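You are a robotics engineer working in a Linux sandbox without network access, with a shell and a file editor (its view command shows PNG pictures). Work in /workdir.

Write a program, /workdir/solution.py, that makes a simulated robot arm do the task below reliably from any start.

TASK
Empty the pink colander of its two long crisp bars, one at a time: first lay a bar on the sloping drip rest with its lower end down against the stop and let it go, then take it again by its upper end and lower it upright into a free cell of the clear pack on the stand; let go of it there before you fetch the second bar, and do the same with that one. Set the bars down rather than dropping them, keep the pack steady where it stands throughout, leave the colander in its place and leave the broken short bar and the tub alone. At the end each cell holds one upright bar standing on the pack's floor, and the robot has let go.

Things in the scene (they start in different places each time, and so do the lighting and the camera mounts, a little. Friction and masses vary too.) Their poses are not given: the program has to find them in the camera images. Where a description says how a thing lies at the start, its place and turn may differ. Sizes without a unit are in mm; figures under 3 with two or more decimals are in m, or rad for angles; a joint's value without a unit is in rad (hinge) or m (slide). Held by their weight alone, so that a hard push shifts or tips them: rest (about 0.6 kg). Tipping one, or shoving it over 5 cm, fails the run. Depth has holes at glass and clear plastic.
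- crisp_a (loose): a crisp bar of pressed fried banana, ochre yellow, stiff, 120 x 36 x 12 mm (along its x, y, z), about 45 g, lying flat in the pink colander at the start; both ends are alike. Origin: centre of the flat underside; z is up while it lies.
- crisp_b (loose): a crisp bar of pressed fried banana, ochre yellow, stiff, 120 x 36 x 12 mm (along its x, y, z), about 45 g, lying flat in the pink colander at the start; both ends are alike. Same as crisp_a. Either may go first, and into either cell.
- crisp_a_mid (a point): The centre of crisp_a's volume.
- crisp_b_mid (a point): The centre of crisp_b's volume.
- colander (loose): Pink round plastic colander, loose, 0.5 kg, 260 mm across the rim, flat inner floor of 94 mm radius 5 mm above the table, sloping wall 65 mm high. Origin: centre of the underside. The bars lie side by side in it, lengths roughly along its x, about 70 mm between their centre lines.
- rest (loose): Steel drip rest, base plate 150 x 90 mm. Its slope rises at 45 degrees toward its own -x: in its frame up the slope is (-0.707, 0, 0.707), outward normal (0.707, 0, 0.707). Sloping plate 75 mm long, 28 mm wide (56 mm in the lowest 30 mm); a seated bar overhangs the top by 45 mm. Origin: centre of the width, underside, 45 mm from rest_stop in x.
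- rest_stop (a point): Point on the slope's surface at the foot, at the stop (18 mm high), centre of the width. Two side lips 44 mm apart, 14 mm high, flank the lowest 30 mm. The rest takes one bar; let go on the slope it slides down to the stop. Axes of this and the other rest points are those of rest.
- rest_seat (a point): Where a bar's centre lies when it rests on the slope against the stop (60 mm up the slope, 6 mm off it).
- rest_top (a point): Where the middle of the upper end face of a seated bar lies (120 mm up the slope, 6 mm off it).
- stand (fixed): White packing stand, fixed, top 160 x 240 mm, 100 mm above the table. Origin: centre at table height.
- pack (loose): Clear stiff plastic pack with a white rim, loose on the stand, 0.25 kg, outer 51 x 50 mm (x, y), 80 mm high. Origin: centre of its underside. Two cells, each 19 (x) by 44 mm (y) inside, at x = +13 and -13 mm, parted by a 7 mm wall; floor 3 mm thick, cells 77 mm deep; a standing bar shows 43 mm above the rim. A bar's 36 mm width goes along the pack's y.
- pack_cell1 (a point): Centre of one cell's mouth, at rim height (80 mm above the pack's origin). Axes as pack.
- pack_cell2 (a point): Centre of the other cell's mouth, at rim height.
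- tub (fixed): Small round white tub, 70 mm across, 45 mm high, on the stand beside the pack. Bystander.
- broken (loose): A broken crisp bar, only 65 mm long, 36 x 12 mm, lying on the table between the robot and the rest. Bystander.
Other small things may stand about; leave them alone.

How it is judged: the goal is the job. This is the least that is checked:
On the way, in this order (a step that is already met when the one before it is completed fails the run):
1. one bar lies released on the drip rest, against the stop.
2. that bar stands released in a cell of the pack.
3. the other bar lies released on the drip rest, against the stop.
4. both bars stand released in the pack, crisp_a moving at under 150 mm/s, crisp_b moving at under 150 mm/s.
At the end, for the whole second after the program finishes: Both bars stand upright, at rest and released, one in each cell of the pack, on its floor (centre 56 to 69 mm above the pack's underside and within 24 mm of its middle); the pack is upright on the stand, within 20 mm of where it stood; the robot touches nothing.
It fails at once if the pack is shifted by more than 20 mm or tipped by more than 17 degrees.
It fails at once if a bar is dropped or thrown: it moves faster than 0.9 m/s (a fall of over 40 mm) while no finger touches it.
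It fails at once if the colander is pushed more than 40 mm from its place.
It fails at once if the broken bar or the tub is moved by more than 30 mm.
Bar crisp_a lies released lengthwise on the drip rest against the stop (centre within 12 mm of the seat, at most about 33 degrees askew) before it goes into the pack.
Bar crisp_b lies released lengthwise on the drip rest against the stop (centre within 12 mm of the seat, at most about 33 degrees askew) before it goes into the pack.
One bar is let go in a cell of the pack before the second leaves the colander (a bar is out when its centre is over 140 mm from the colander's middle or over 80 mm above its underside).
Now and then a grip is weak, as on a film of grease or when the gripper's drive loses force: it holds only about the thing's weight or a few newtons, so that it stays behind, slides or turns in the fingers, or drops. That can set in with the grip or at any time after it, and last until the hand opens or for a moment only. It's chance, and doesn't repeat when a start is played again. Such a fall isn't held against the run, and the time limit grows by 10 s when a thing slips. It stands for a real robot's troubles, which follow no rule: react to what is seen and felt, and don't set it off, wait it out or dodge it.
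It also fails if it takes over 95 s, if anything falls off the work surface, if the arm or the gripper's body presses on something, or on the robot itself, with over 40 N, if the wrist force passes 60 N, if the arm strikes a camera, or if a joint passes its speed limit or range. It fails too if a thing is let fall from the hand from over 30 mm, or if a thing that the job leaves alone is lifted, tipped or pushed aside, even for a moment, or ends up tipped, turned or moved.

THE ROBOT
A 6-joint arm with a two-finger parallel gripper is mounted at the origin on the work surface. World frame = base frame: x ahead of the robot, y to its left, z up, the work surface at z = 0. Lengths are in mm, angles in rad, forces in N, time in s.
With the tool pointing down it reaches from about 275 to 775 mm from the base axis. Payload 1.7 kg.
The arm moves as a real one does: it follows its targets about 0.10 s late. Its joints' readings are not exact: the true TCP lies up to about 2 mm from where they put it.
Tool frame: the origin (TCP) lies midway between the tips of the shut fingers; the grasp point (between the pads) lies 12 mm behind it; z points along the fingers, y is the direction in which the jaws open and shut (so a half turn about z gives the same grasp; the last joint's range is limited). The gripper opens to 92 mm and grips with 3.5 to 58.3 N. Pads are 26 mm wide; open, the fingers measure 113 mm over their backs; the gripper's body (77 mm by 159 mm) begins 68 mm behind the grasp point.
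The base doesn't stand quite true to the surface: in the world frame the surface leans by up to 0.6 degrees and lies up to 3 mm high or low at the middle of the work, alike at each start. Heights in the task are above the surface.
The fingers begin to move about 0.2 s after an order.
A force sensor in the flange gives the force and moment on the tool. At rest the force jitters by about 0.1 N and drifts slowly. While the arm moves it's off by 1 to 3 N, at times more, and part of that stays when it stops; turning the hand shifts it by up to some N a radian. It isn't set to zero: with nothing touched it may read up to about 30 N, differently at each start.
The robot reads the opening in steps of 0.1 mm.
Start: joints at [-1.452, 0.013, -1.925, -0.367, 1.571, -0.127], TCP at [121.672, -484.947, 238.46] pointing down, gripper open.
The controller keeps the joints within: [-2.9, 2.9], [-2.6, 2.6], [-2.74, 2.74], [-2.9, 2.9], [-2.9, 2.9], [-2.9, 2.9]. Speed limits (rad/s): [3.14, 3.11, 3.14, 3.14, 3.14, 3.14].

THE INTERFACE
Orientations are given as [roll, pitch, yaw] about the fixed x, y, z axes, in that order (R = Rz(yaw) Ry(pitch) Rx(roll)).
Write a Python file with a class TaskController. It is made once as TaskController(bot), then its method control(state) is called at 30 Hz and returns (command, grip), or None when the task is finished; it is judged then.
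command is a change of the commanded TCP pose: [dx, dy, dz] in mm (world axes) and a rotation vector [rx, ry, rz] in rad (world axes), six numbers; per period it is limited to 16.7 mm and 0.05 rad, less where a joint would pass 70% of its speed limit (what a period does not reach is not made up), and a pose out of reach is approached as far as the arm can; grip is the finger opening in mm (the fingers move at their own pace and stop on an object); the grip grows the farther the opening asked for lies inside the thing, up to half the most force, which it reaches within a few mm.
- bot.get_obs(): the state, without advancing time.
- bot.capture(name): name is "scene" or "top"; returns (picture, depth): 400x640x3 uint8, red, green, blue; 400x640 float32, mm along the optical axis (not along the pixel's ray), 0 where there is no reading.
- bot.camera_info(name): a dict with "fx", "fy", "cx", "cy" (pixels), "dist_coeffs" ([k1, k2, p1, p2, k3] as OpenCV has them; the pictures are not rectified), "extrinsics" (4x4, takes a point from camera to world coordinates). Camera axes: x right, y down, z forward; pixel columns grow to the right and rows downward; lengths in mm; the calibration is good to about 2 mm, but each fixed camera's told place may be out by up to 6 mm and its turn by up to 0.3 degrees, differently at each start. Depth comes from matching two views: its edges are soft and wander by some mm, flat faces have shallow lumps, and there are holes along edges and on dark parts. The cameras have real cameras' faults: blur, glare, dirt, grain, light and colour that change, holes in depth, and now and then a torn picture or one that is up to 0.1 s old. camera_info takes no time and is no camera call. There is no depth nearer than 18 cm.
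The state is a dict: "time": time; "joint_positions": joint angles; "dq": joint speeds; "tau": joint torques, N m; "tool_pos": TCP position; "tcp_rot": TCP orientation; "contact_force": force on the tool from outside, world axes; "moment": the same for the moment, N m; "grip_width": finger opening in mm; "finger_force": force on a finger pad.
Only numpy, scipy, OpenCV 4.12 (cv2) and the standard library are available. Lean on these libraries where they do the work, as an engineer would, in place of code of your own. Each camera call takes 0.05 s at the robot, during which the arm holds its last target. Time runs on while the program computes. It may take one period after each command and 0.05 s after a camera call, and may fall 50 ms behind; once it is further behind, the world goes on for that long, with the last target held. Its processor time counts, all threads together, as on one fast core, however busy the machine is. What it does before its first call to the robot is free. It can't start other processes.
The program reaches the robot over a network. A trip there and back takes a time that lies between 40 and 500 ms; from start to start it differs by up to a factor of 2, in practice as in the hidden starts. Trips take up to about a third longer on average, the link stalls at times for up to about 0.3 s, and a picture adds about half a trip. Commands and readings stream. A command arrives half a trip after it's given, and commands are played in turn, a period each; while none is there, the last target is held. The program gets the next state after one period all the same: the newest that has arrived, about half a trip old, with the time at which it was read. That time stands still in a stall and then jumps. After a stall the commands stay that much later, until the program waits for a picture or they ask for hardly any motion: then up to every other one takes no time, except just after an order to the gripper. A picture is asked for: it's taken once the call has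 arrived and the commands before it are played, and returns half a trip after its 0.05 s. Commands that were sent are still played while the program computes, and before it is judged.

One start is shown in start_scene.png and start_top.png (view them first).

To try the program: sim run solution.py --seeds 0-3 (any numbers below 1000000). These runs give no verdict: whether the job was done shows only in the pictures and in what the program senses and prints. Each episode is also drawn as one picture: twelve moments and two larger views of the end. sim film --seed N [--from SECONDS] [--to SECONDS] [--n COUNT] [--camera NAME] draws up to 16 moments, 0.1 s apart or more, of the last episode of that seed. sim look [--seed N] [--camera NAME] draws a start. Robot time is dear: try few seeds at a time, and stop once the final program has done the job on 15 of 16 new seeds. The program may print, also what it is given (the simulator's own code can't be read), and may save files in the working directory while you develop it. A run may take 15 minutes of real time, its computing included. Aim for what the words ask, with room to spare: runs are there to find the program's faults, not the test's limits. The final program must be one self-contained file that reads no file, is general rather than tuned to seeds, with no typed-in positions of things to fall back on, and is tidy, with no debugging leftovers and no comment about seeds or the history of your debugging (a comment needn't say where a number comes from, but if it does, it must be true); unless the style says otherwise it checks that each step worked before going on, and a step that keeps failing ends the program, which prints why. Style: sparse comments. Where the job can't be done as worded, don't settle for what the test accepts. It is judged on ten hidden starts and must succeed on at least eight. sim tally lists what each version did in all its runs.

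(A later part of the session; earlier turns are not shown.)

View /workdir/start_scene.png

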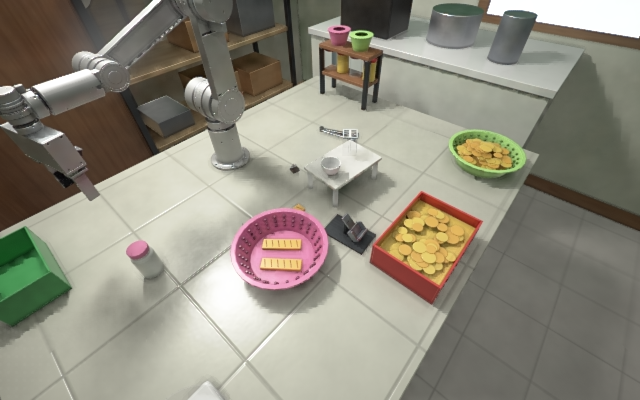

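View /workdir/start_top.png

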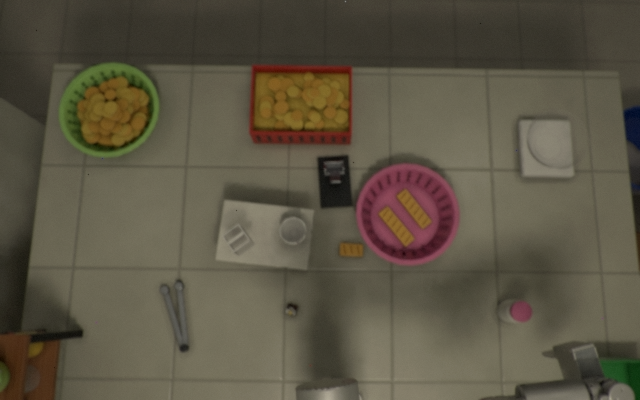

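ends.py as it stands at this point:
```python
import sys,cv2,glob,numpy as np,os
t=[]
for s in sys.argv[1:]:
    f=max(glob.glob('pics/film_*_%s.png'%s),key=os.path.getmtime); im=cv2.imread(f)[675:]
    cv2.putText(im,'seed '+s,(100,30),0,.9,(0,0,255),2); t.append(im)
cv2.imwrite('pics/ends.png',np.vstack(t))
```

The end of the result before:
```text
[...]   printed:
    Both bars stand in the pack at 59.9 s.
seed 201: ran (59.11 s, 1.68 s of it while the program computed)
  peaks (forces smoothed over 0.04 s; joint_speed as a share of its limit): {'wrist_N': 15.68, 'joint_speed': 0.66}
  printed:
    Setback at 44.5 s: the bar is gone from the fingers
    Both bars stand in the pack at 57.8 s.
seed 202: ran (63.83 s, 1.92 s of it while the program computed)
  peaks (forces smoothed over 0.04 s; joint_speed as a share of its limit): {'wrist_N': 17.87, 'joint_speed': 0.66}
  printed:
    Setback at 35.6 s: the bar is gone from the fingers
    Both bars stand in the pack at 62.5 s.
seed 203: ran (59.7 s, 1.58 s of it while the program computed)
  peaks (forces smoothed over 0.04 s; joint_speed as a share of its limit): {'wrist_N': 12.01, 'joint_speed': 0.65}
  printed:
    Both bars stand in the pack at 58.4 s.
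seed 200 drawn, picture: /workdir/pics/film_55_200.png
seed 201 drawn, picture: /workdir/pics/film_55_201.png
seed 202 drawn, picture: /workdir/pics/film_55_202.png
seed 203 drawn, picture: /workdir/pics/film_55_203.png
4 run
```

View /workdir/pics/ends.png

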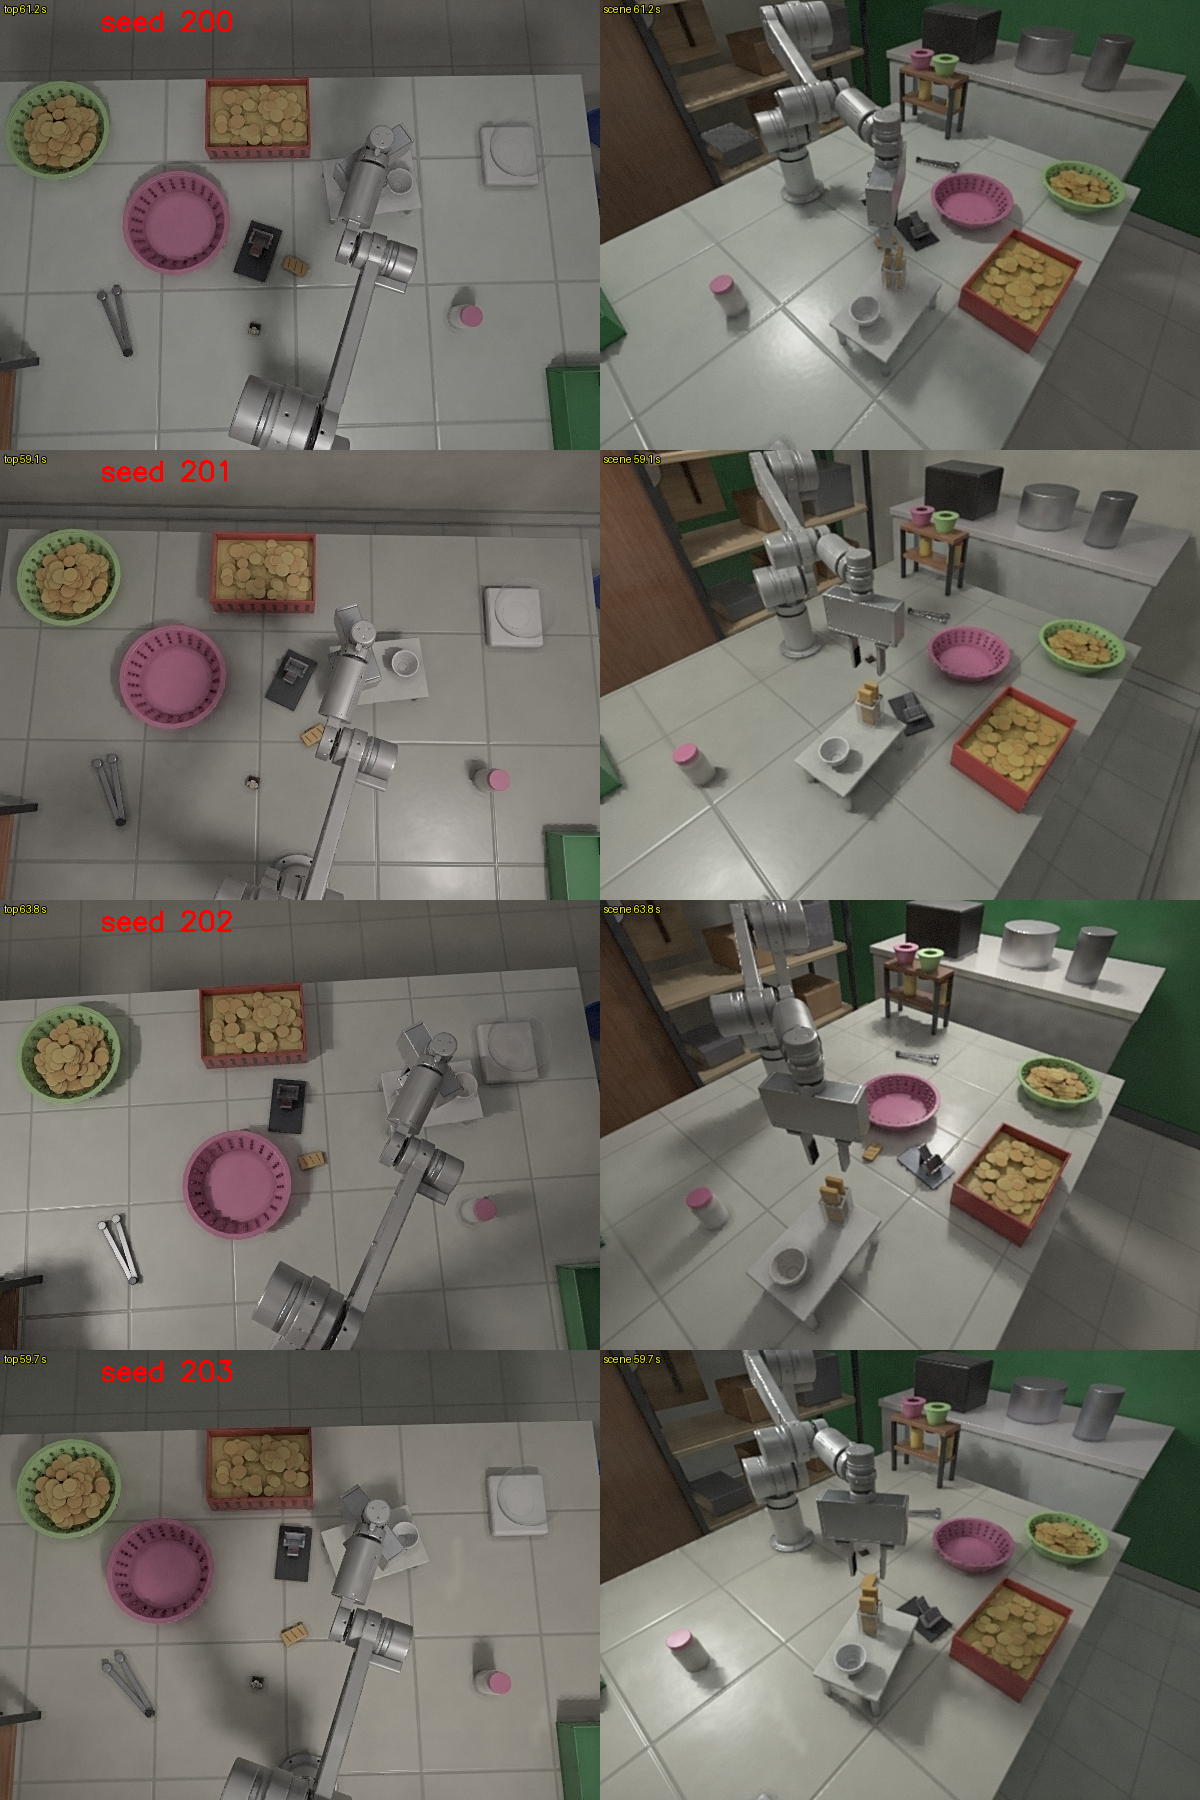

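```bash
cd /workdir && sim film --seed 201 --from 39 --to 49 --n 12 --camera scene; sim film --seed 202 --from 33 --to 42 --n 12 --camera scene; sim tally | tail -2
```

```text
picture: /workdir/pics/part_2_201.png
picture: /workdir/pics/part_3_202.png
version 14, dev.py: 1 runs, on seeds 102; peak wrist force 18 N, highest fall 0 mm, largest shift of a thing to be left alone 2 mm
version 15, solution.py as it stands: 4 runs, on seeds 200-203; peak wrist force 18 N, highest fall 1 mm, largest shift of a thing to be left alone 2 mm
```

View /workdir/pics/part_2_201.png

View /workdir/pics/part_3_202.png

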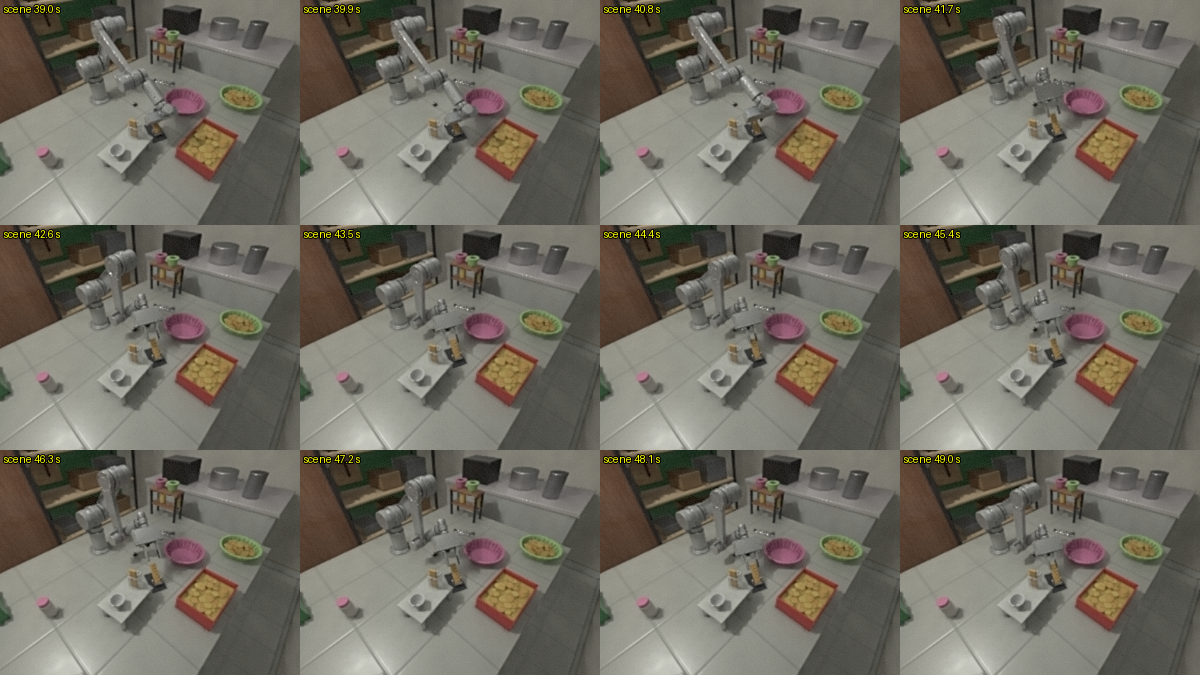

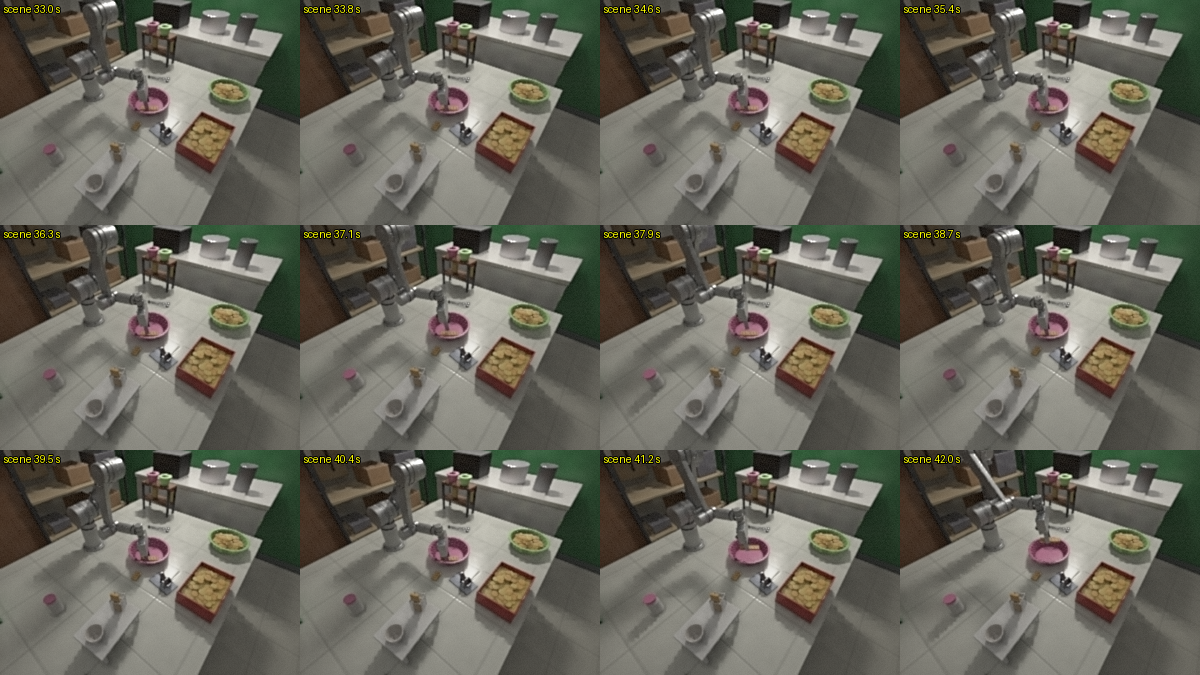

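```bash
cd /workdir && sim run solution.py --seeds 204-207 | grep -v drawn && python3 ends.py 204 205 206 207; sim tally | tail -1
```

View /workdir/pics/ends.png

```text
seed 204: ran (56.89 s, 1.65 s of it while the program computed)
  peaks (forces smoothed over 0.04 s; joint_speed as a share of its limit): {'wrist_N': 16.54, 'joint_speed': 0.65}
  printed:
    Both bars stand in the pack at 55.6 s.
seed 205: ran (60.4 s, 1.42 s of it while the program computed)
  peaks (forces smoothed over 0.04 s; joint_speed as a share of its limit): {'wrist_N': 14.11, 'joint_speed': 0.66}
  printed:
    Both bars stand in the pack at 59.0 s.
seed 206: ran (55.92 s, 1.54 s of it while the program computed)
  peaks (forces smoothed over 0.04 s; joint_speed as a share of its limit): {'wrist_N': 15.72, 'joint_speed': 0.65}
  printed:
    Both bars stand in the pack at 54.6 s.
seed 207: ran (57.06 s, 1.68 s of it while the program computed)
  peaks (forces smoothed over 0.04 s; joint_speed as a share of its limit): {'wrist_N': 17.01, 'joint_speed': 0.65}
  printed:
    Both bars stand in the pack at 55.7 s.
4 run
version 15, solution.py as it stands: 8 runs, on seeds 200-207; peak wrist force 18 N, highest fall 1 mm, largest shift of a thing to be left alone 2 mm
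```

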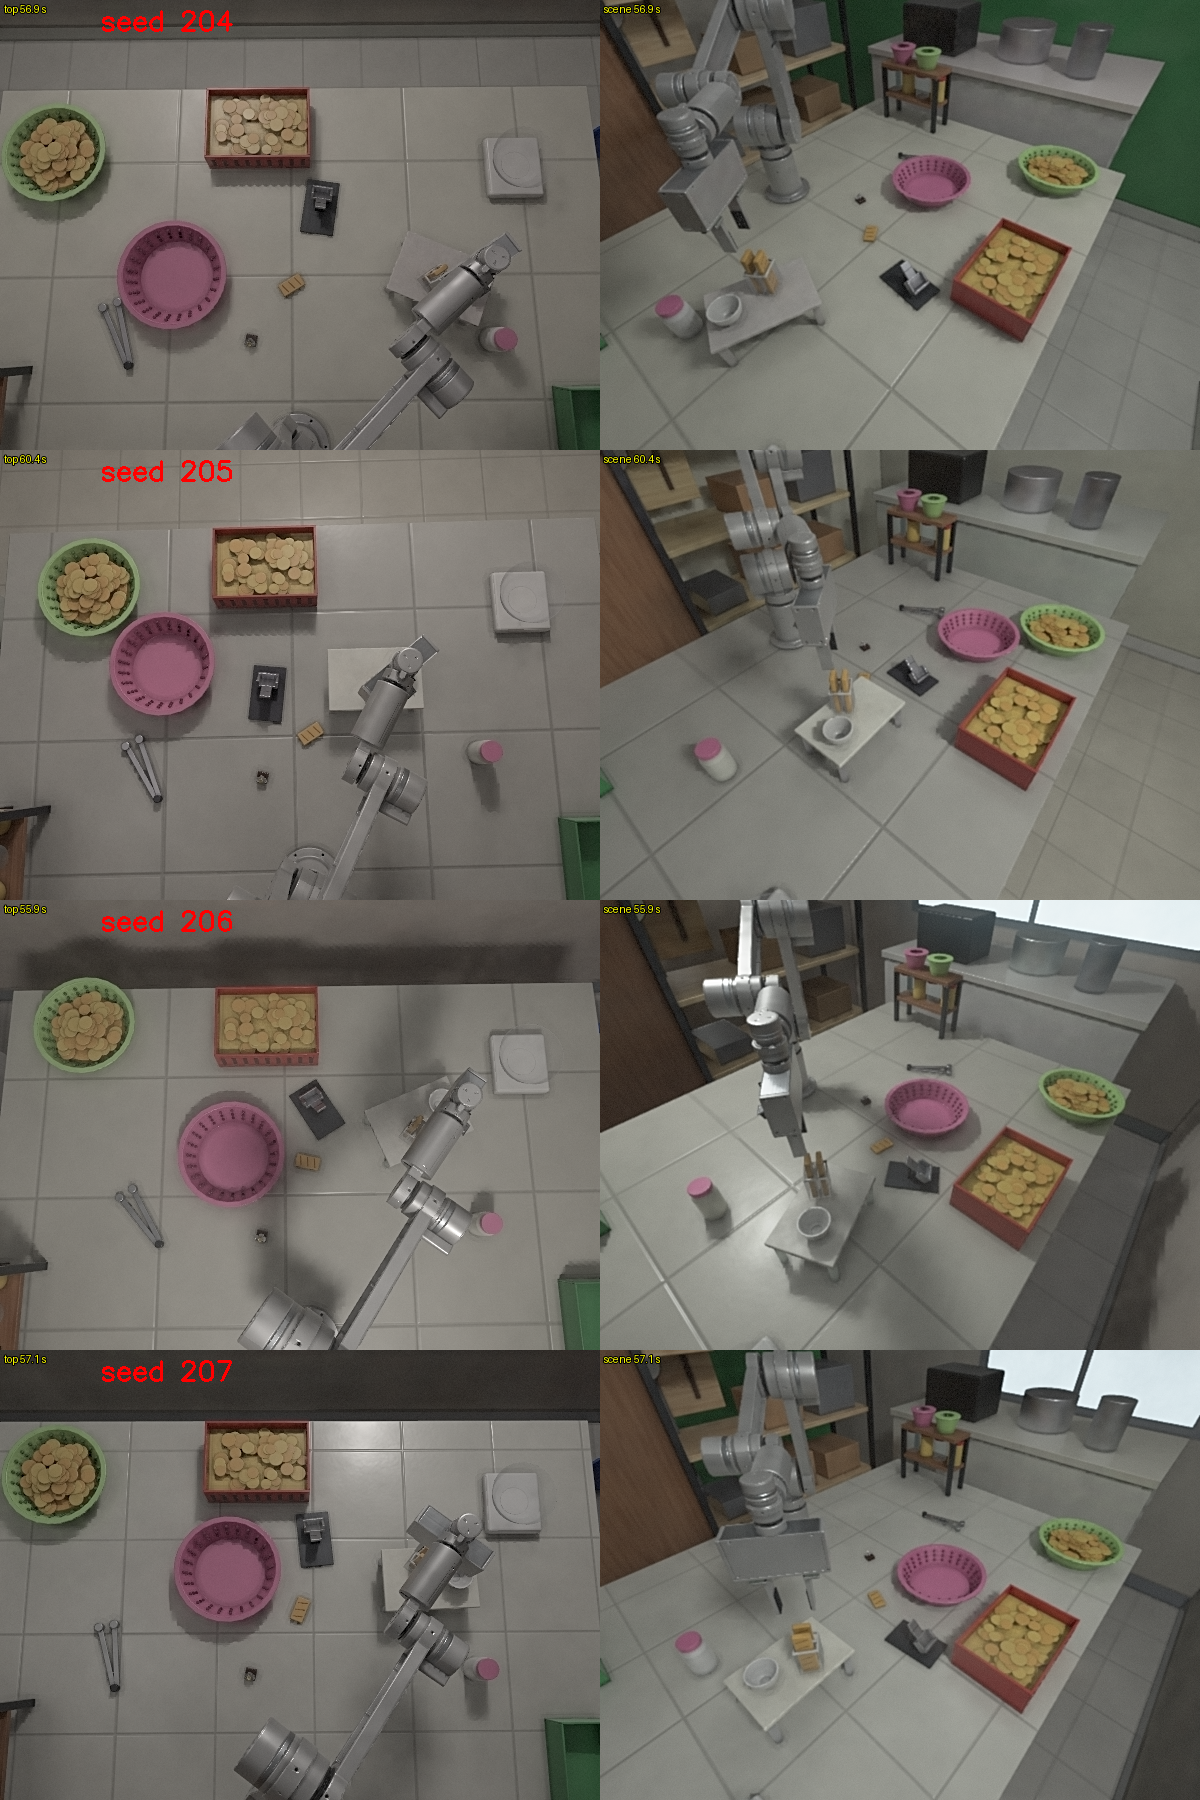

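```bash
cd /workdir && sim run solution.py --seeds 208-211 | grep -v drawn && python3 ends.py 208 209 210 211; sim tally | tail -1
```

View /workdir/pics/ends.png

```text
seed 208: ran (54.83 s, 1.48 s of it while the program computed)
  peaks (forces smoothed over 0.04 s; joint_speed as a share of its limit): {'wrist_N': 9.77, 'joint_speed': 0.66}
  printed:
    Both bars stand in the pack at 53.5 s.
seed 209: ran (63.11 s, 1.97 s of it while the program computed)
  peaks (forces smoothed over 0.04 s; joint_speed as a share of its limit): {'wrist_N': 11.09, 'joint_speed': 0.65}
  printed:
    Setback at 47.3 s: the bar is gone from the fingers
    Both bars stand in the pack at 61.8 s.
seed 210: ran (55.13 s, 1.52 s of it while the program computed)
  peaks (forces smoothed over 0.04 s; joint_speed as a share of its limit): {'wrist_N': 19.38, 'joint_speed': 0.65}
  printed:
    Both bars stand in the pack at 53.8 s.
seed 211: ran (58.91 s, 1.62 s of it while the program computed)
  peaks (forces smoothed over 0.04 s; joint_speed as a share of its limit): {'wrist_N': 15.64, 'joint_speed': 0.66}
  printed:
    Both bars stand in the pack at 57.5 s.
4 run
version 15, solution.py as it stands: 12 runs, on seeds 200-211; peak wrist force 19 N, highest fall 1 mm, largest shift of a thing to be left alone 2 mm
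```

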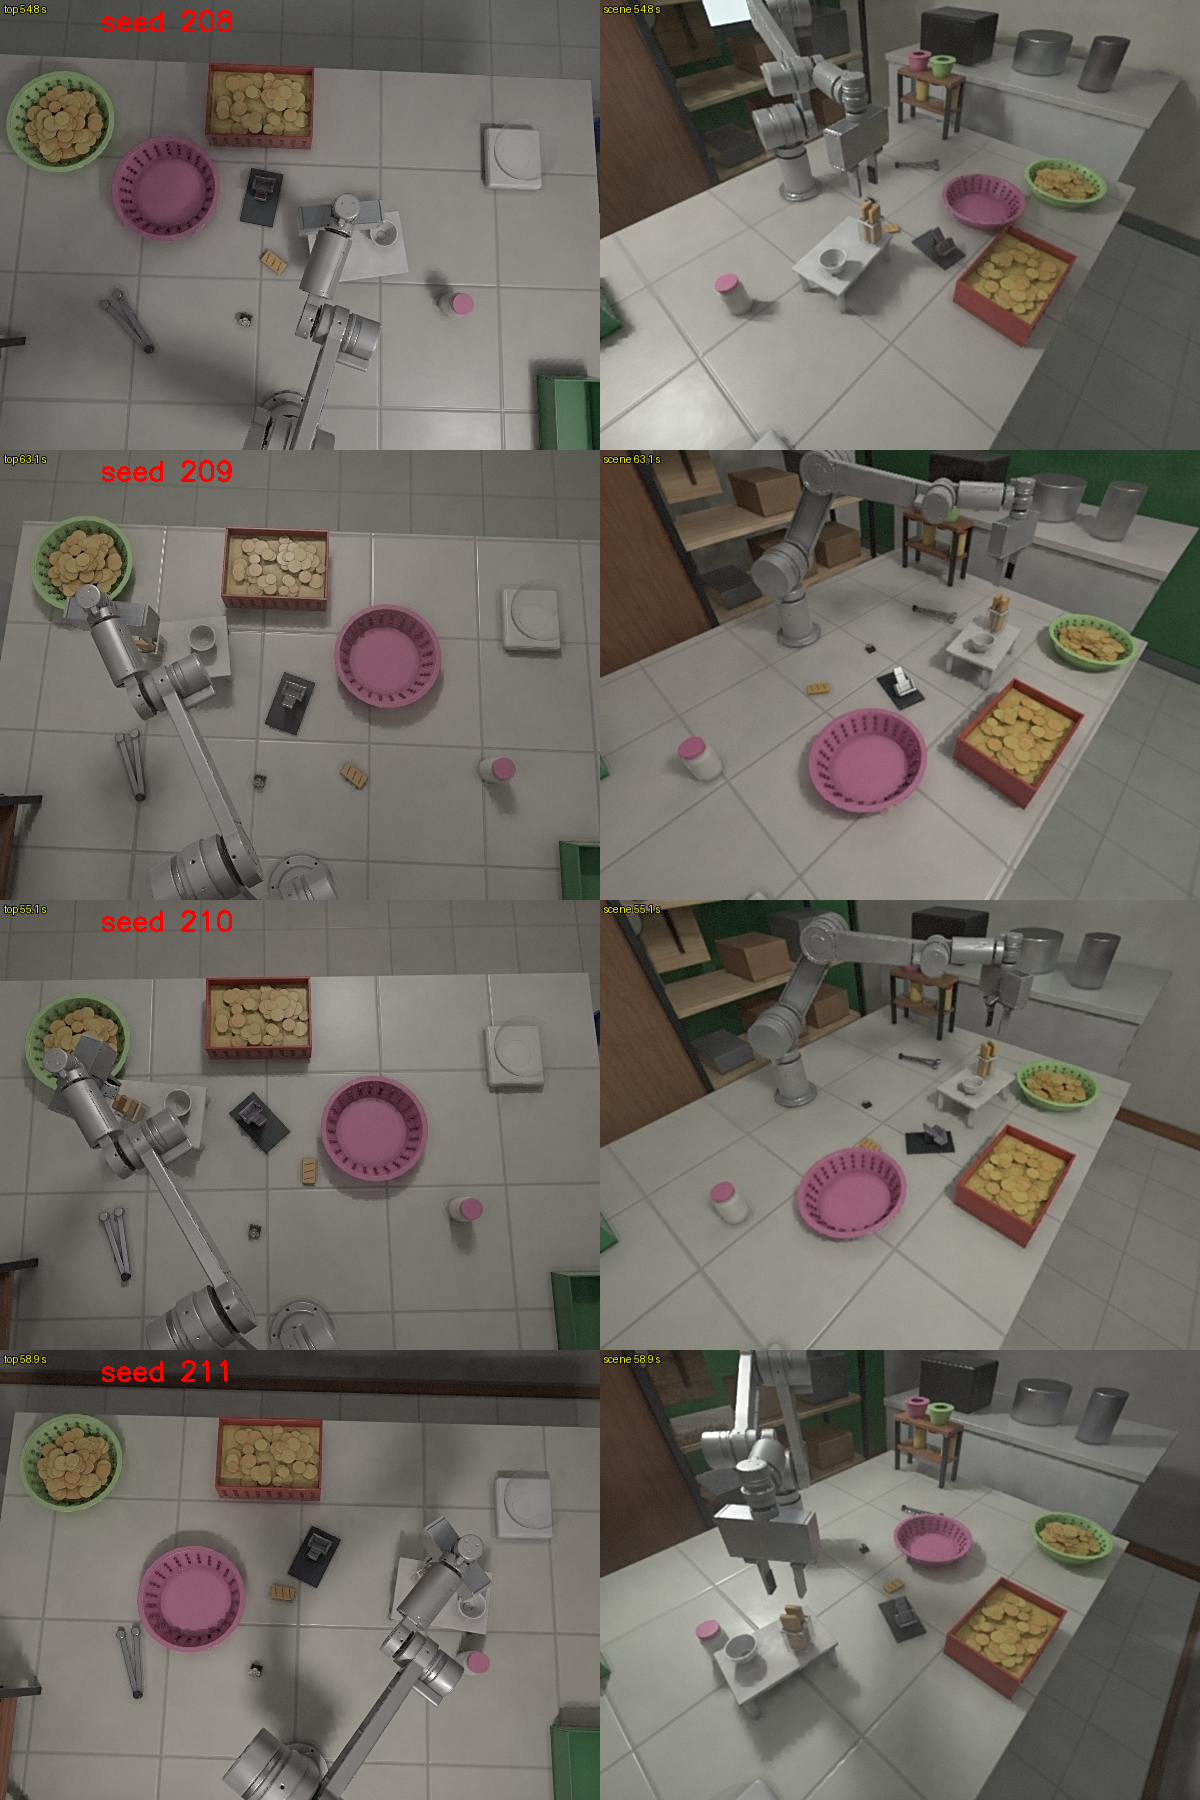

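```bash
cd /workdir && sim run solution.py --seeds 212-215 | grep -v drawn && python3 ends.py 212 213 214 215; sim tally | tail -1; cp $(sim film --seed 209 --from 45 --to 52.5 --n 8 --camera scene | awk '{print $2}') pics/b.png
```

View /workdir/pics/ends.png

View /workdir/pics/b.png

```text
seed 212: ran (57.83 s, 1.72 s of it while the program computed)
  peaks (forces smoothed over 0.04 s; joint_speed as a share of its limit): {'wrist_N': 13.65, 'joint_speed': 0.66}
  printed:
    Both bars stand in the pack at 56.5 s.
seed 213: ran (63.4 s, 1.95 s of it while the program computed)
  peaks (forces smoothed over 0.04 s; joint_speed as a share of its limit): {'wrist_N': 13.92, 'joint_speed': 0.66}
  printed:
    Setback at 31.7 s: the bar is gone from the fingers
    Both bars stand in the pack at 62.1 s.
seed 214: ran (62.95 s, 1.5 s of it while the program computed)
  peaks (forces smoothed over 0.04 s; joint_speed as a share of its limit): {'wrist_N': 20.84, 'joint_speed': 0.65}
  printed:
    The bar met the rim at 25.8 s.
    The bar met the rim at 28.5 s.
    The bar met the rim at 29.8 s.
    Both bars stand in the pack at 61.6 s.
seed 215: ran (54.29 s, 1.72 s of it while the program computed)
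  peaks (forces smoothed over 0.04 s; joint_speed as a share of its limit): {'wrist_N': 14.96, 'joint_speed': 0.65}
  printed:
    Both bars stand in the pack at 53.0 s.
4 run
version 15, solution.py as it stands: 16 runs, on seeds 200-215; peak wrist force 21 N, highest fall 1 mm, largest shift of a thing to be left alone 2 mm
```

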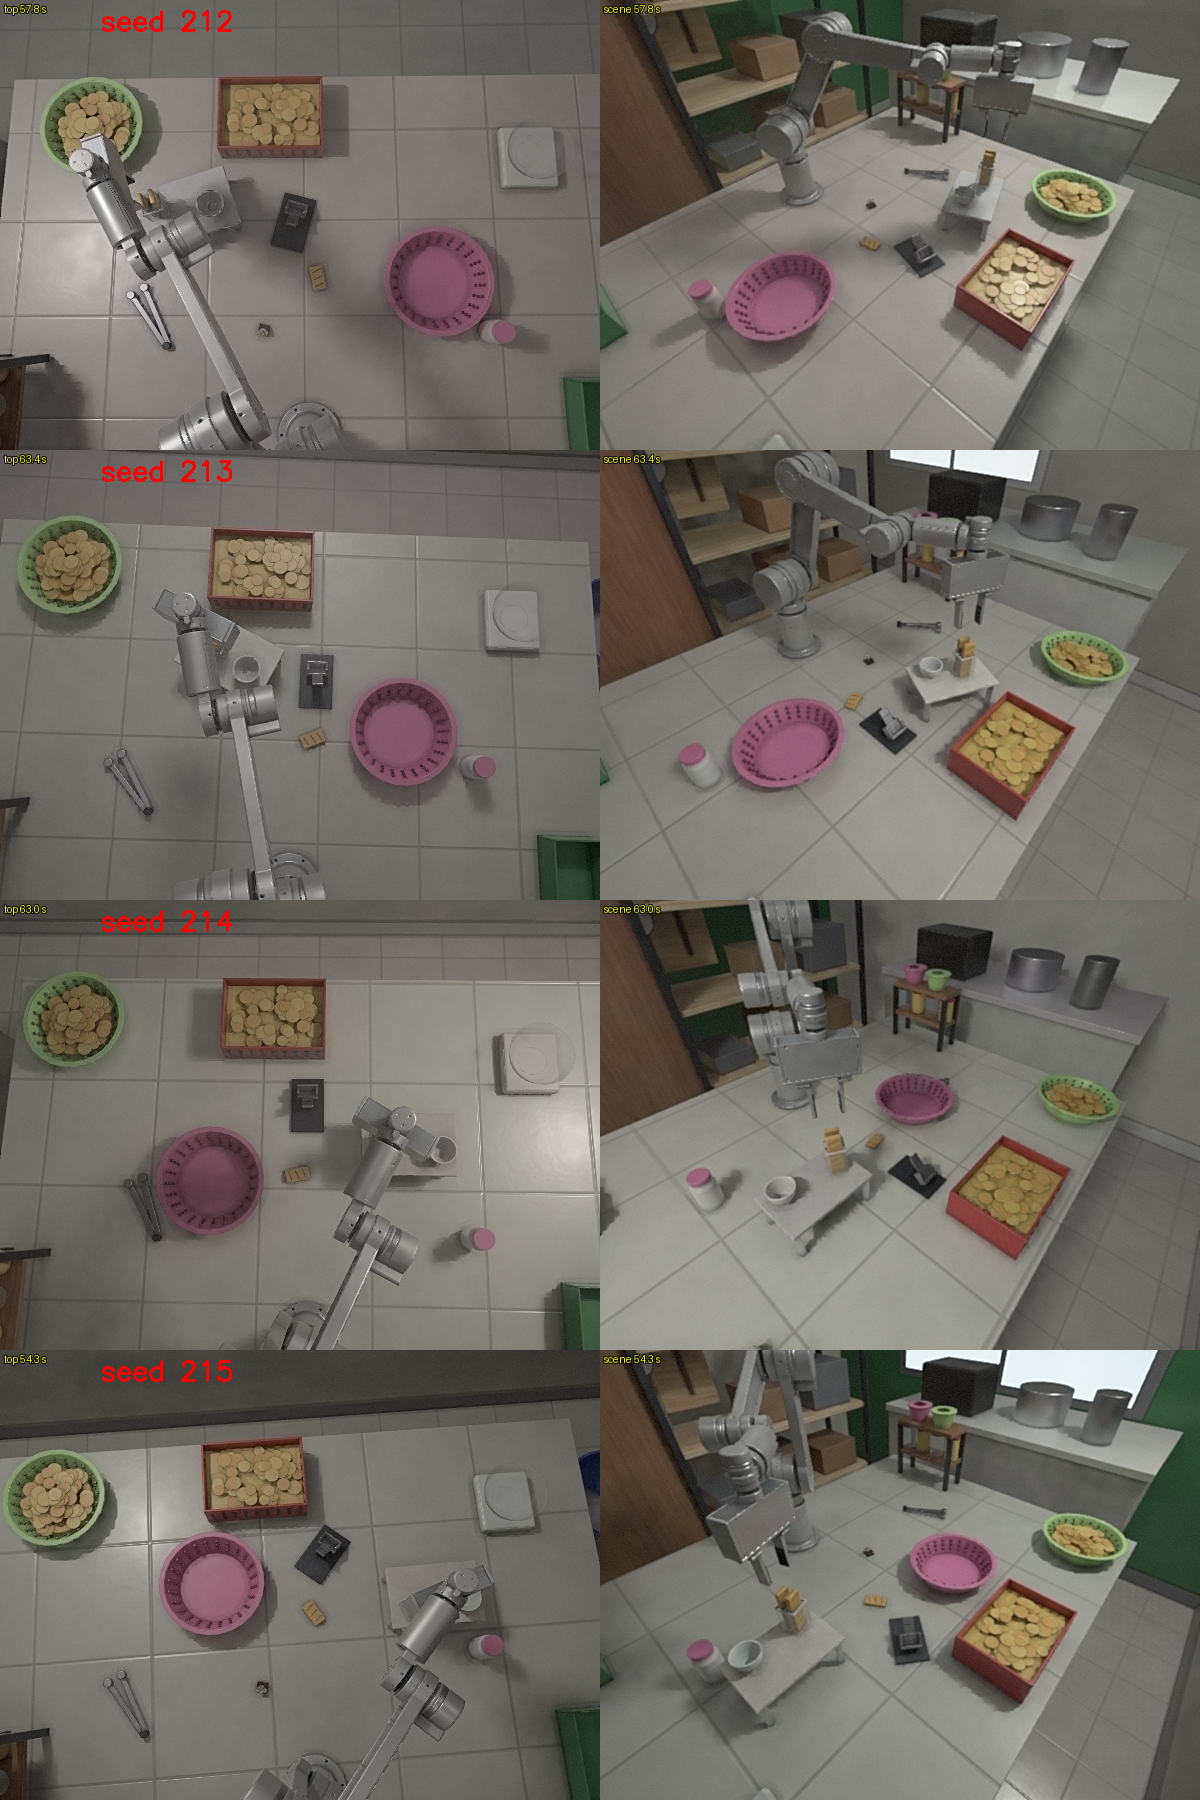

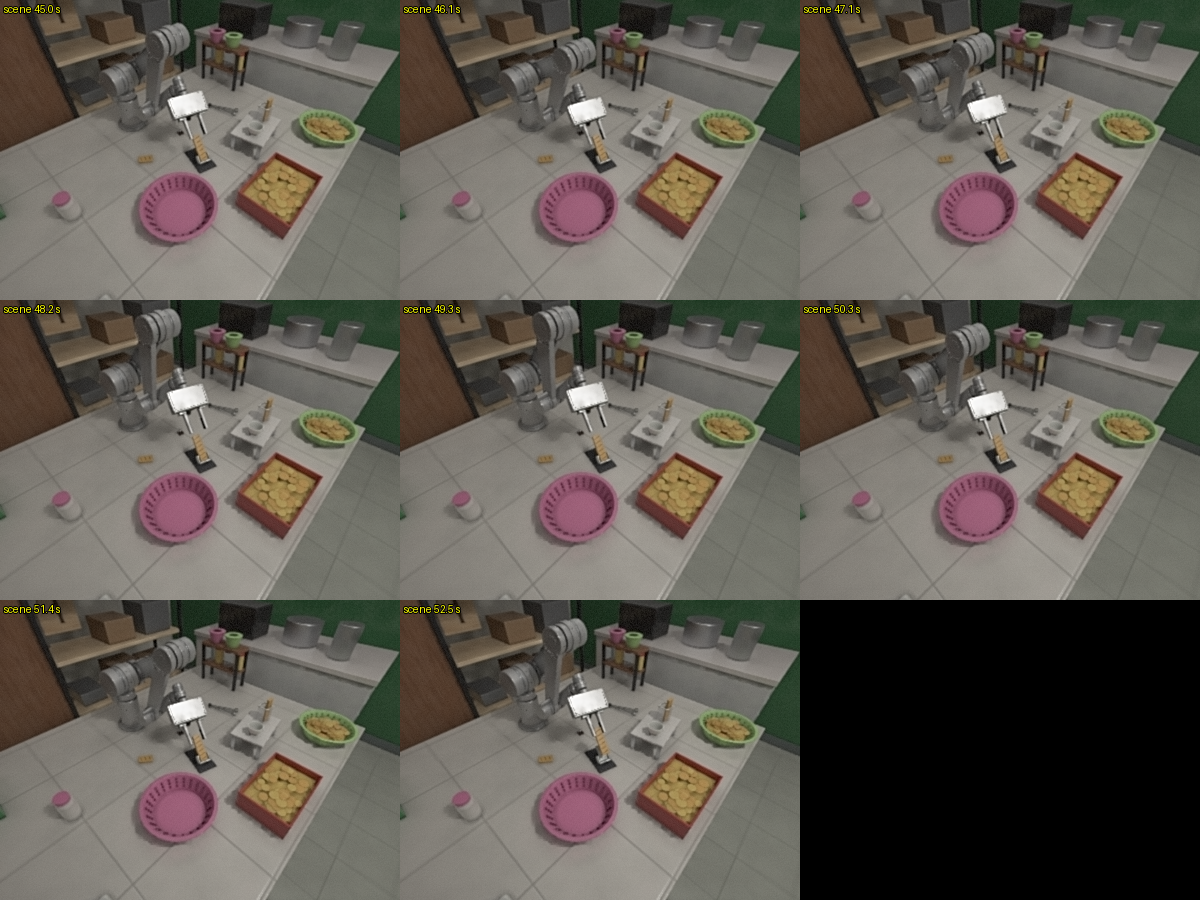

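```bash
cd /workdir && a=$(sim film --seed 214 --from 22 --to 62 --n 2 --camera scene | awk '{print $2}'); b=$(sim film --seed 213 --from 30.5 --to 37.5 --n 4 --camera scene | awk '{print $2}'); python3 - $a $b <<'EOF'
import cv2,sys,numpy as np
a,b=[cv2.imread(f) for f in sys.argv[1:]]; print(a.shape,b.shape)
h,w=a.shape[:2]; w//=2; s=w/600
c=[cv2.resize(a[int(200*s):int(310*s),k*w+int(160*s):k*w+int(300*s)],(600,471),interpolation=cv2.INTER_CUBIC) for k in (0,1)]
cv2.imwrite('pics/b.png',np.vstack([np.hstack(c),cv2.resize(b,(1200,b.shape[0]*1200//b.shape[1]))]))
EOF
md5sum solution.py; grep -nE "open\(\"|pickle|seed|import " solution.py; grep -n "#" solution.py; sim tally | tail -6
```

View /workdir/pics/b.png

```text
(450, 1200, 3) (900, 1200, 3)
99b6652b2ff3add6d764feb9c286504b  solution.py
7:import itertools
8:from collections import deque
10:import cv2
11:import numpy as np
12:from scipy.ndimage import median_filter
13:from scipy.optimize import least_squares
14:from scipy.spatial.transform import Rotation
15:from scipy.special import ndtr
28:# ---------------------------------------------------------------- geometry
97:# A bar's frame: origin at its centre, x toward its lower end, z into what it lies on.
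106:# The rest's frame lies under the centre of its base plate; SLOPE lies at the stop.
114:# The pack's frame lies at the centre of its rim.
122:# The hand, in the tool's frame: the room it needs, and the parts that hide things from the cameras.
138:# ---------------------------------------------------------------- vision
140:BLUR = {"top": 0.9, "scene": 0.55}  # pixels
141:COLOUR_BLUR = 0.9  # on top of that, in colour differences
307:        ochre = self.colour @ np.float32([0.46, 0.54, -1])  # nil for both grey and pink
381:            cov[3, 3] += 0.15 ** 2  # shading biases the roll of so narrow an outline
406:    # How far a bar's pose may be out, along and about its own axes.
415:        self.clutter = {}  # per camera: yellow that isn't one of the two bars
416:        self.obstacles = None  # points in the table's frame
417:        self.waiting = []  # poses in the table's frame of bars whose turn hasn't come
419:        self.anchor = np.eye(4)  # about where the bar is, in the table's frame or, if held, the tool's
709:# ---------------------------------------------------------------- motion
713:# Link lengths, fitted to the arm's own joint and TCP readings.
869:# ---------------------------------------------------------------- the job
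872:CRUISE = 265.0  # TCP height of the empty hand, clear of a bar that stands in the pack
873:HOVER = 52.0  # height over the rim of a held bar's lower end, clear of the other bar
874:NUDGES = [(0, 0), (0, 0), (3.5, 0), (-3.5, 0), (0, 4), (0, -4)]  # tried in turn when a bar meets the rim
875:SLIP = 5.0  # a bar that has moved this far in the hand is aimed anew
1079:        # With the hand tipped toward the robot both cameras see the bar.
1088:        # A bar that hangs steeply in the fingers goes in foot first and is then leant back.
1144:                # The first bar goes where the same grasp will suit the second, else nearer the scene camera.
version 10, dev.py: 4 runs, on seeds 11-14; peak wrist force 21 N, highest fall 139 mm, largest shift of a thing to be left alone 2 mm
version 11, dev.py: 4 runs, on seeds 20-23; peak wrist force 13 N, highest fall 1 mm, largest shift of a thing to be left alone 2 mm
version 12, dev.py: 12 runs, on seeds 100-111; peak wrist force 0 N, highest fall 0 mm, largest shift of a thing to be left alone 0 mm
version 13, dev.py: 2 runs, on seeds 102,105; peak wrist force 13 N, highest fall 0 mm, largest shift of a thing to be left alone 2 mm
version 14, dev.py: 1 runs, on seeds 102; peak wrist force 18 N, highest fall 0 mm, largest shift of a thing to be left alone 2 mm
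version 15, solution.py as it stands: 16 runs, on seeds 200-215; peak wrist force 21 N, highest fall 1 mm, largest shift of a thing to be left alone 2 mm
```

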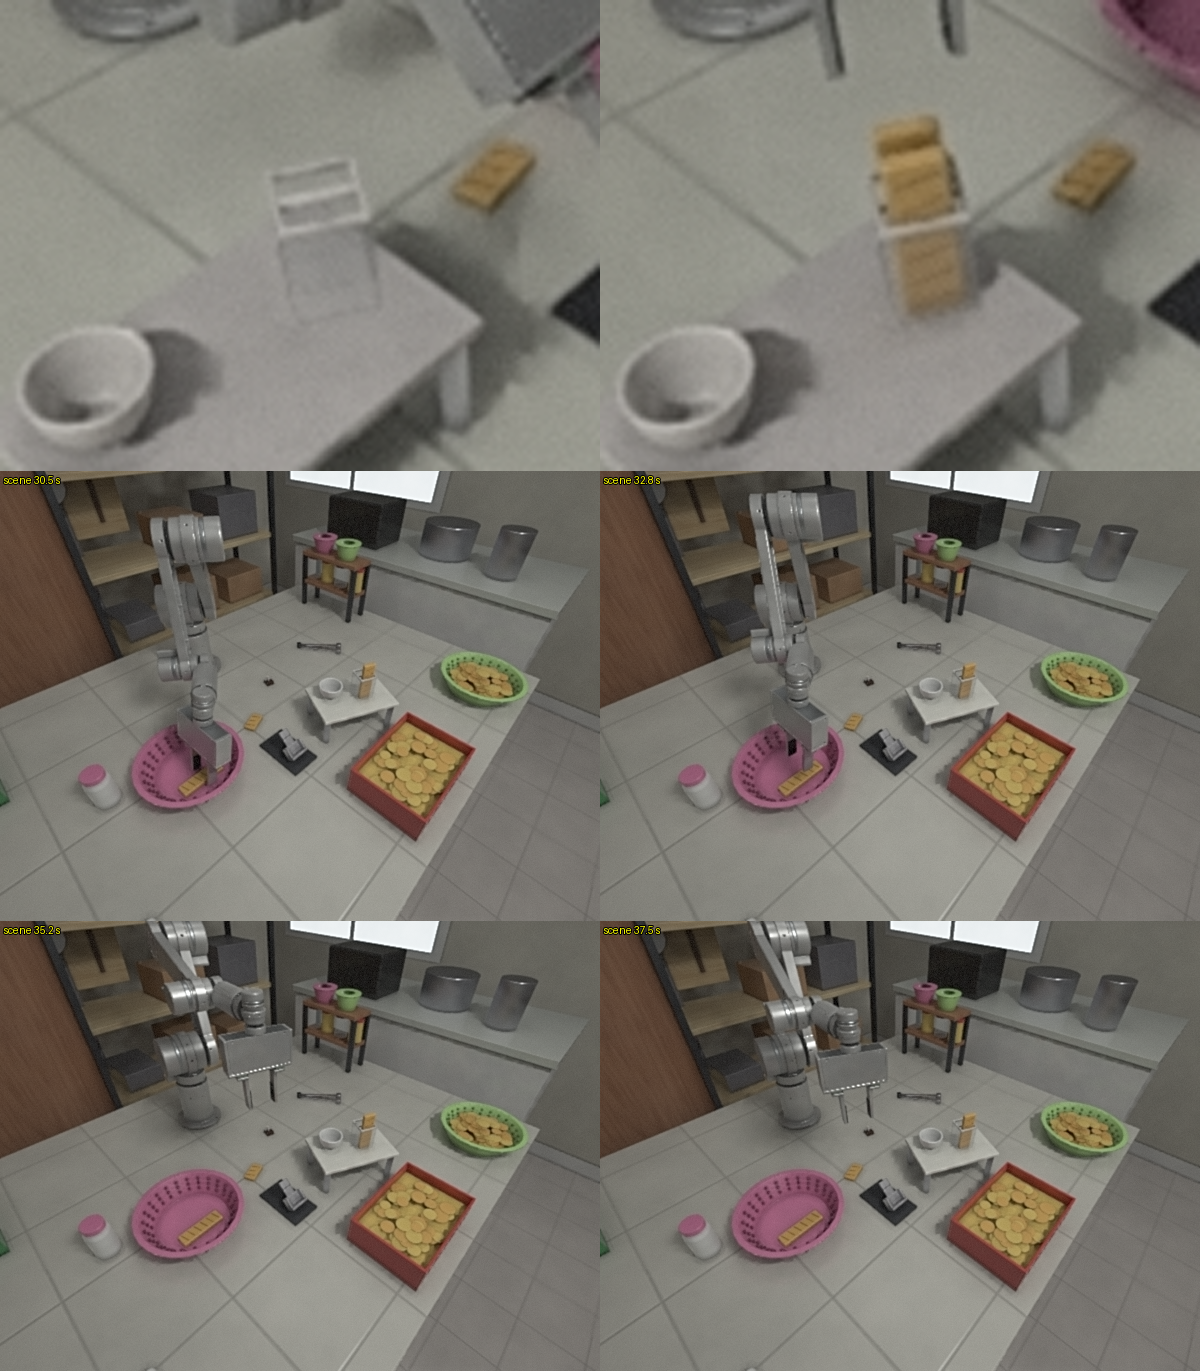

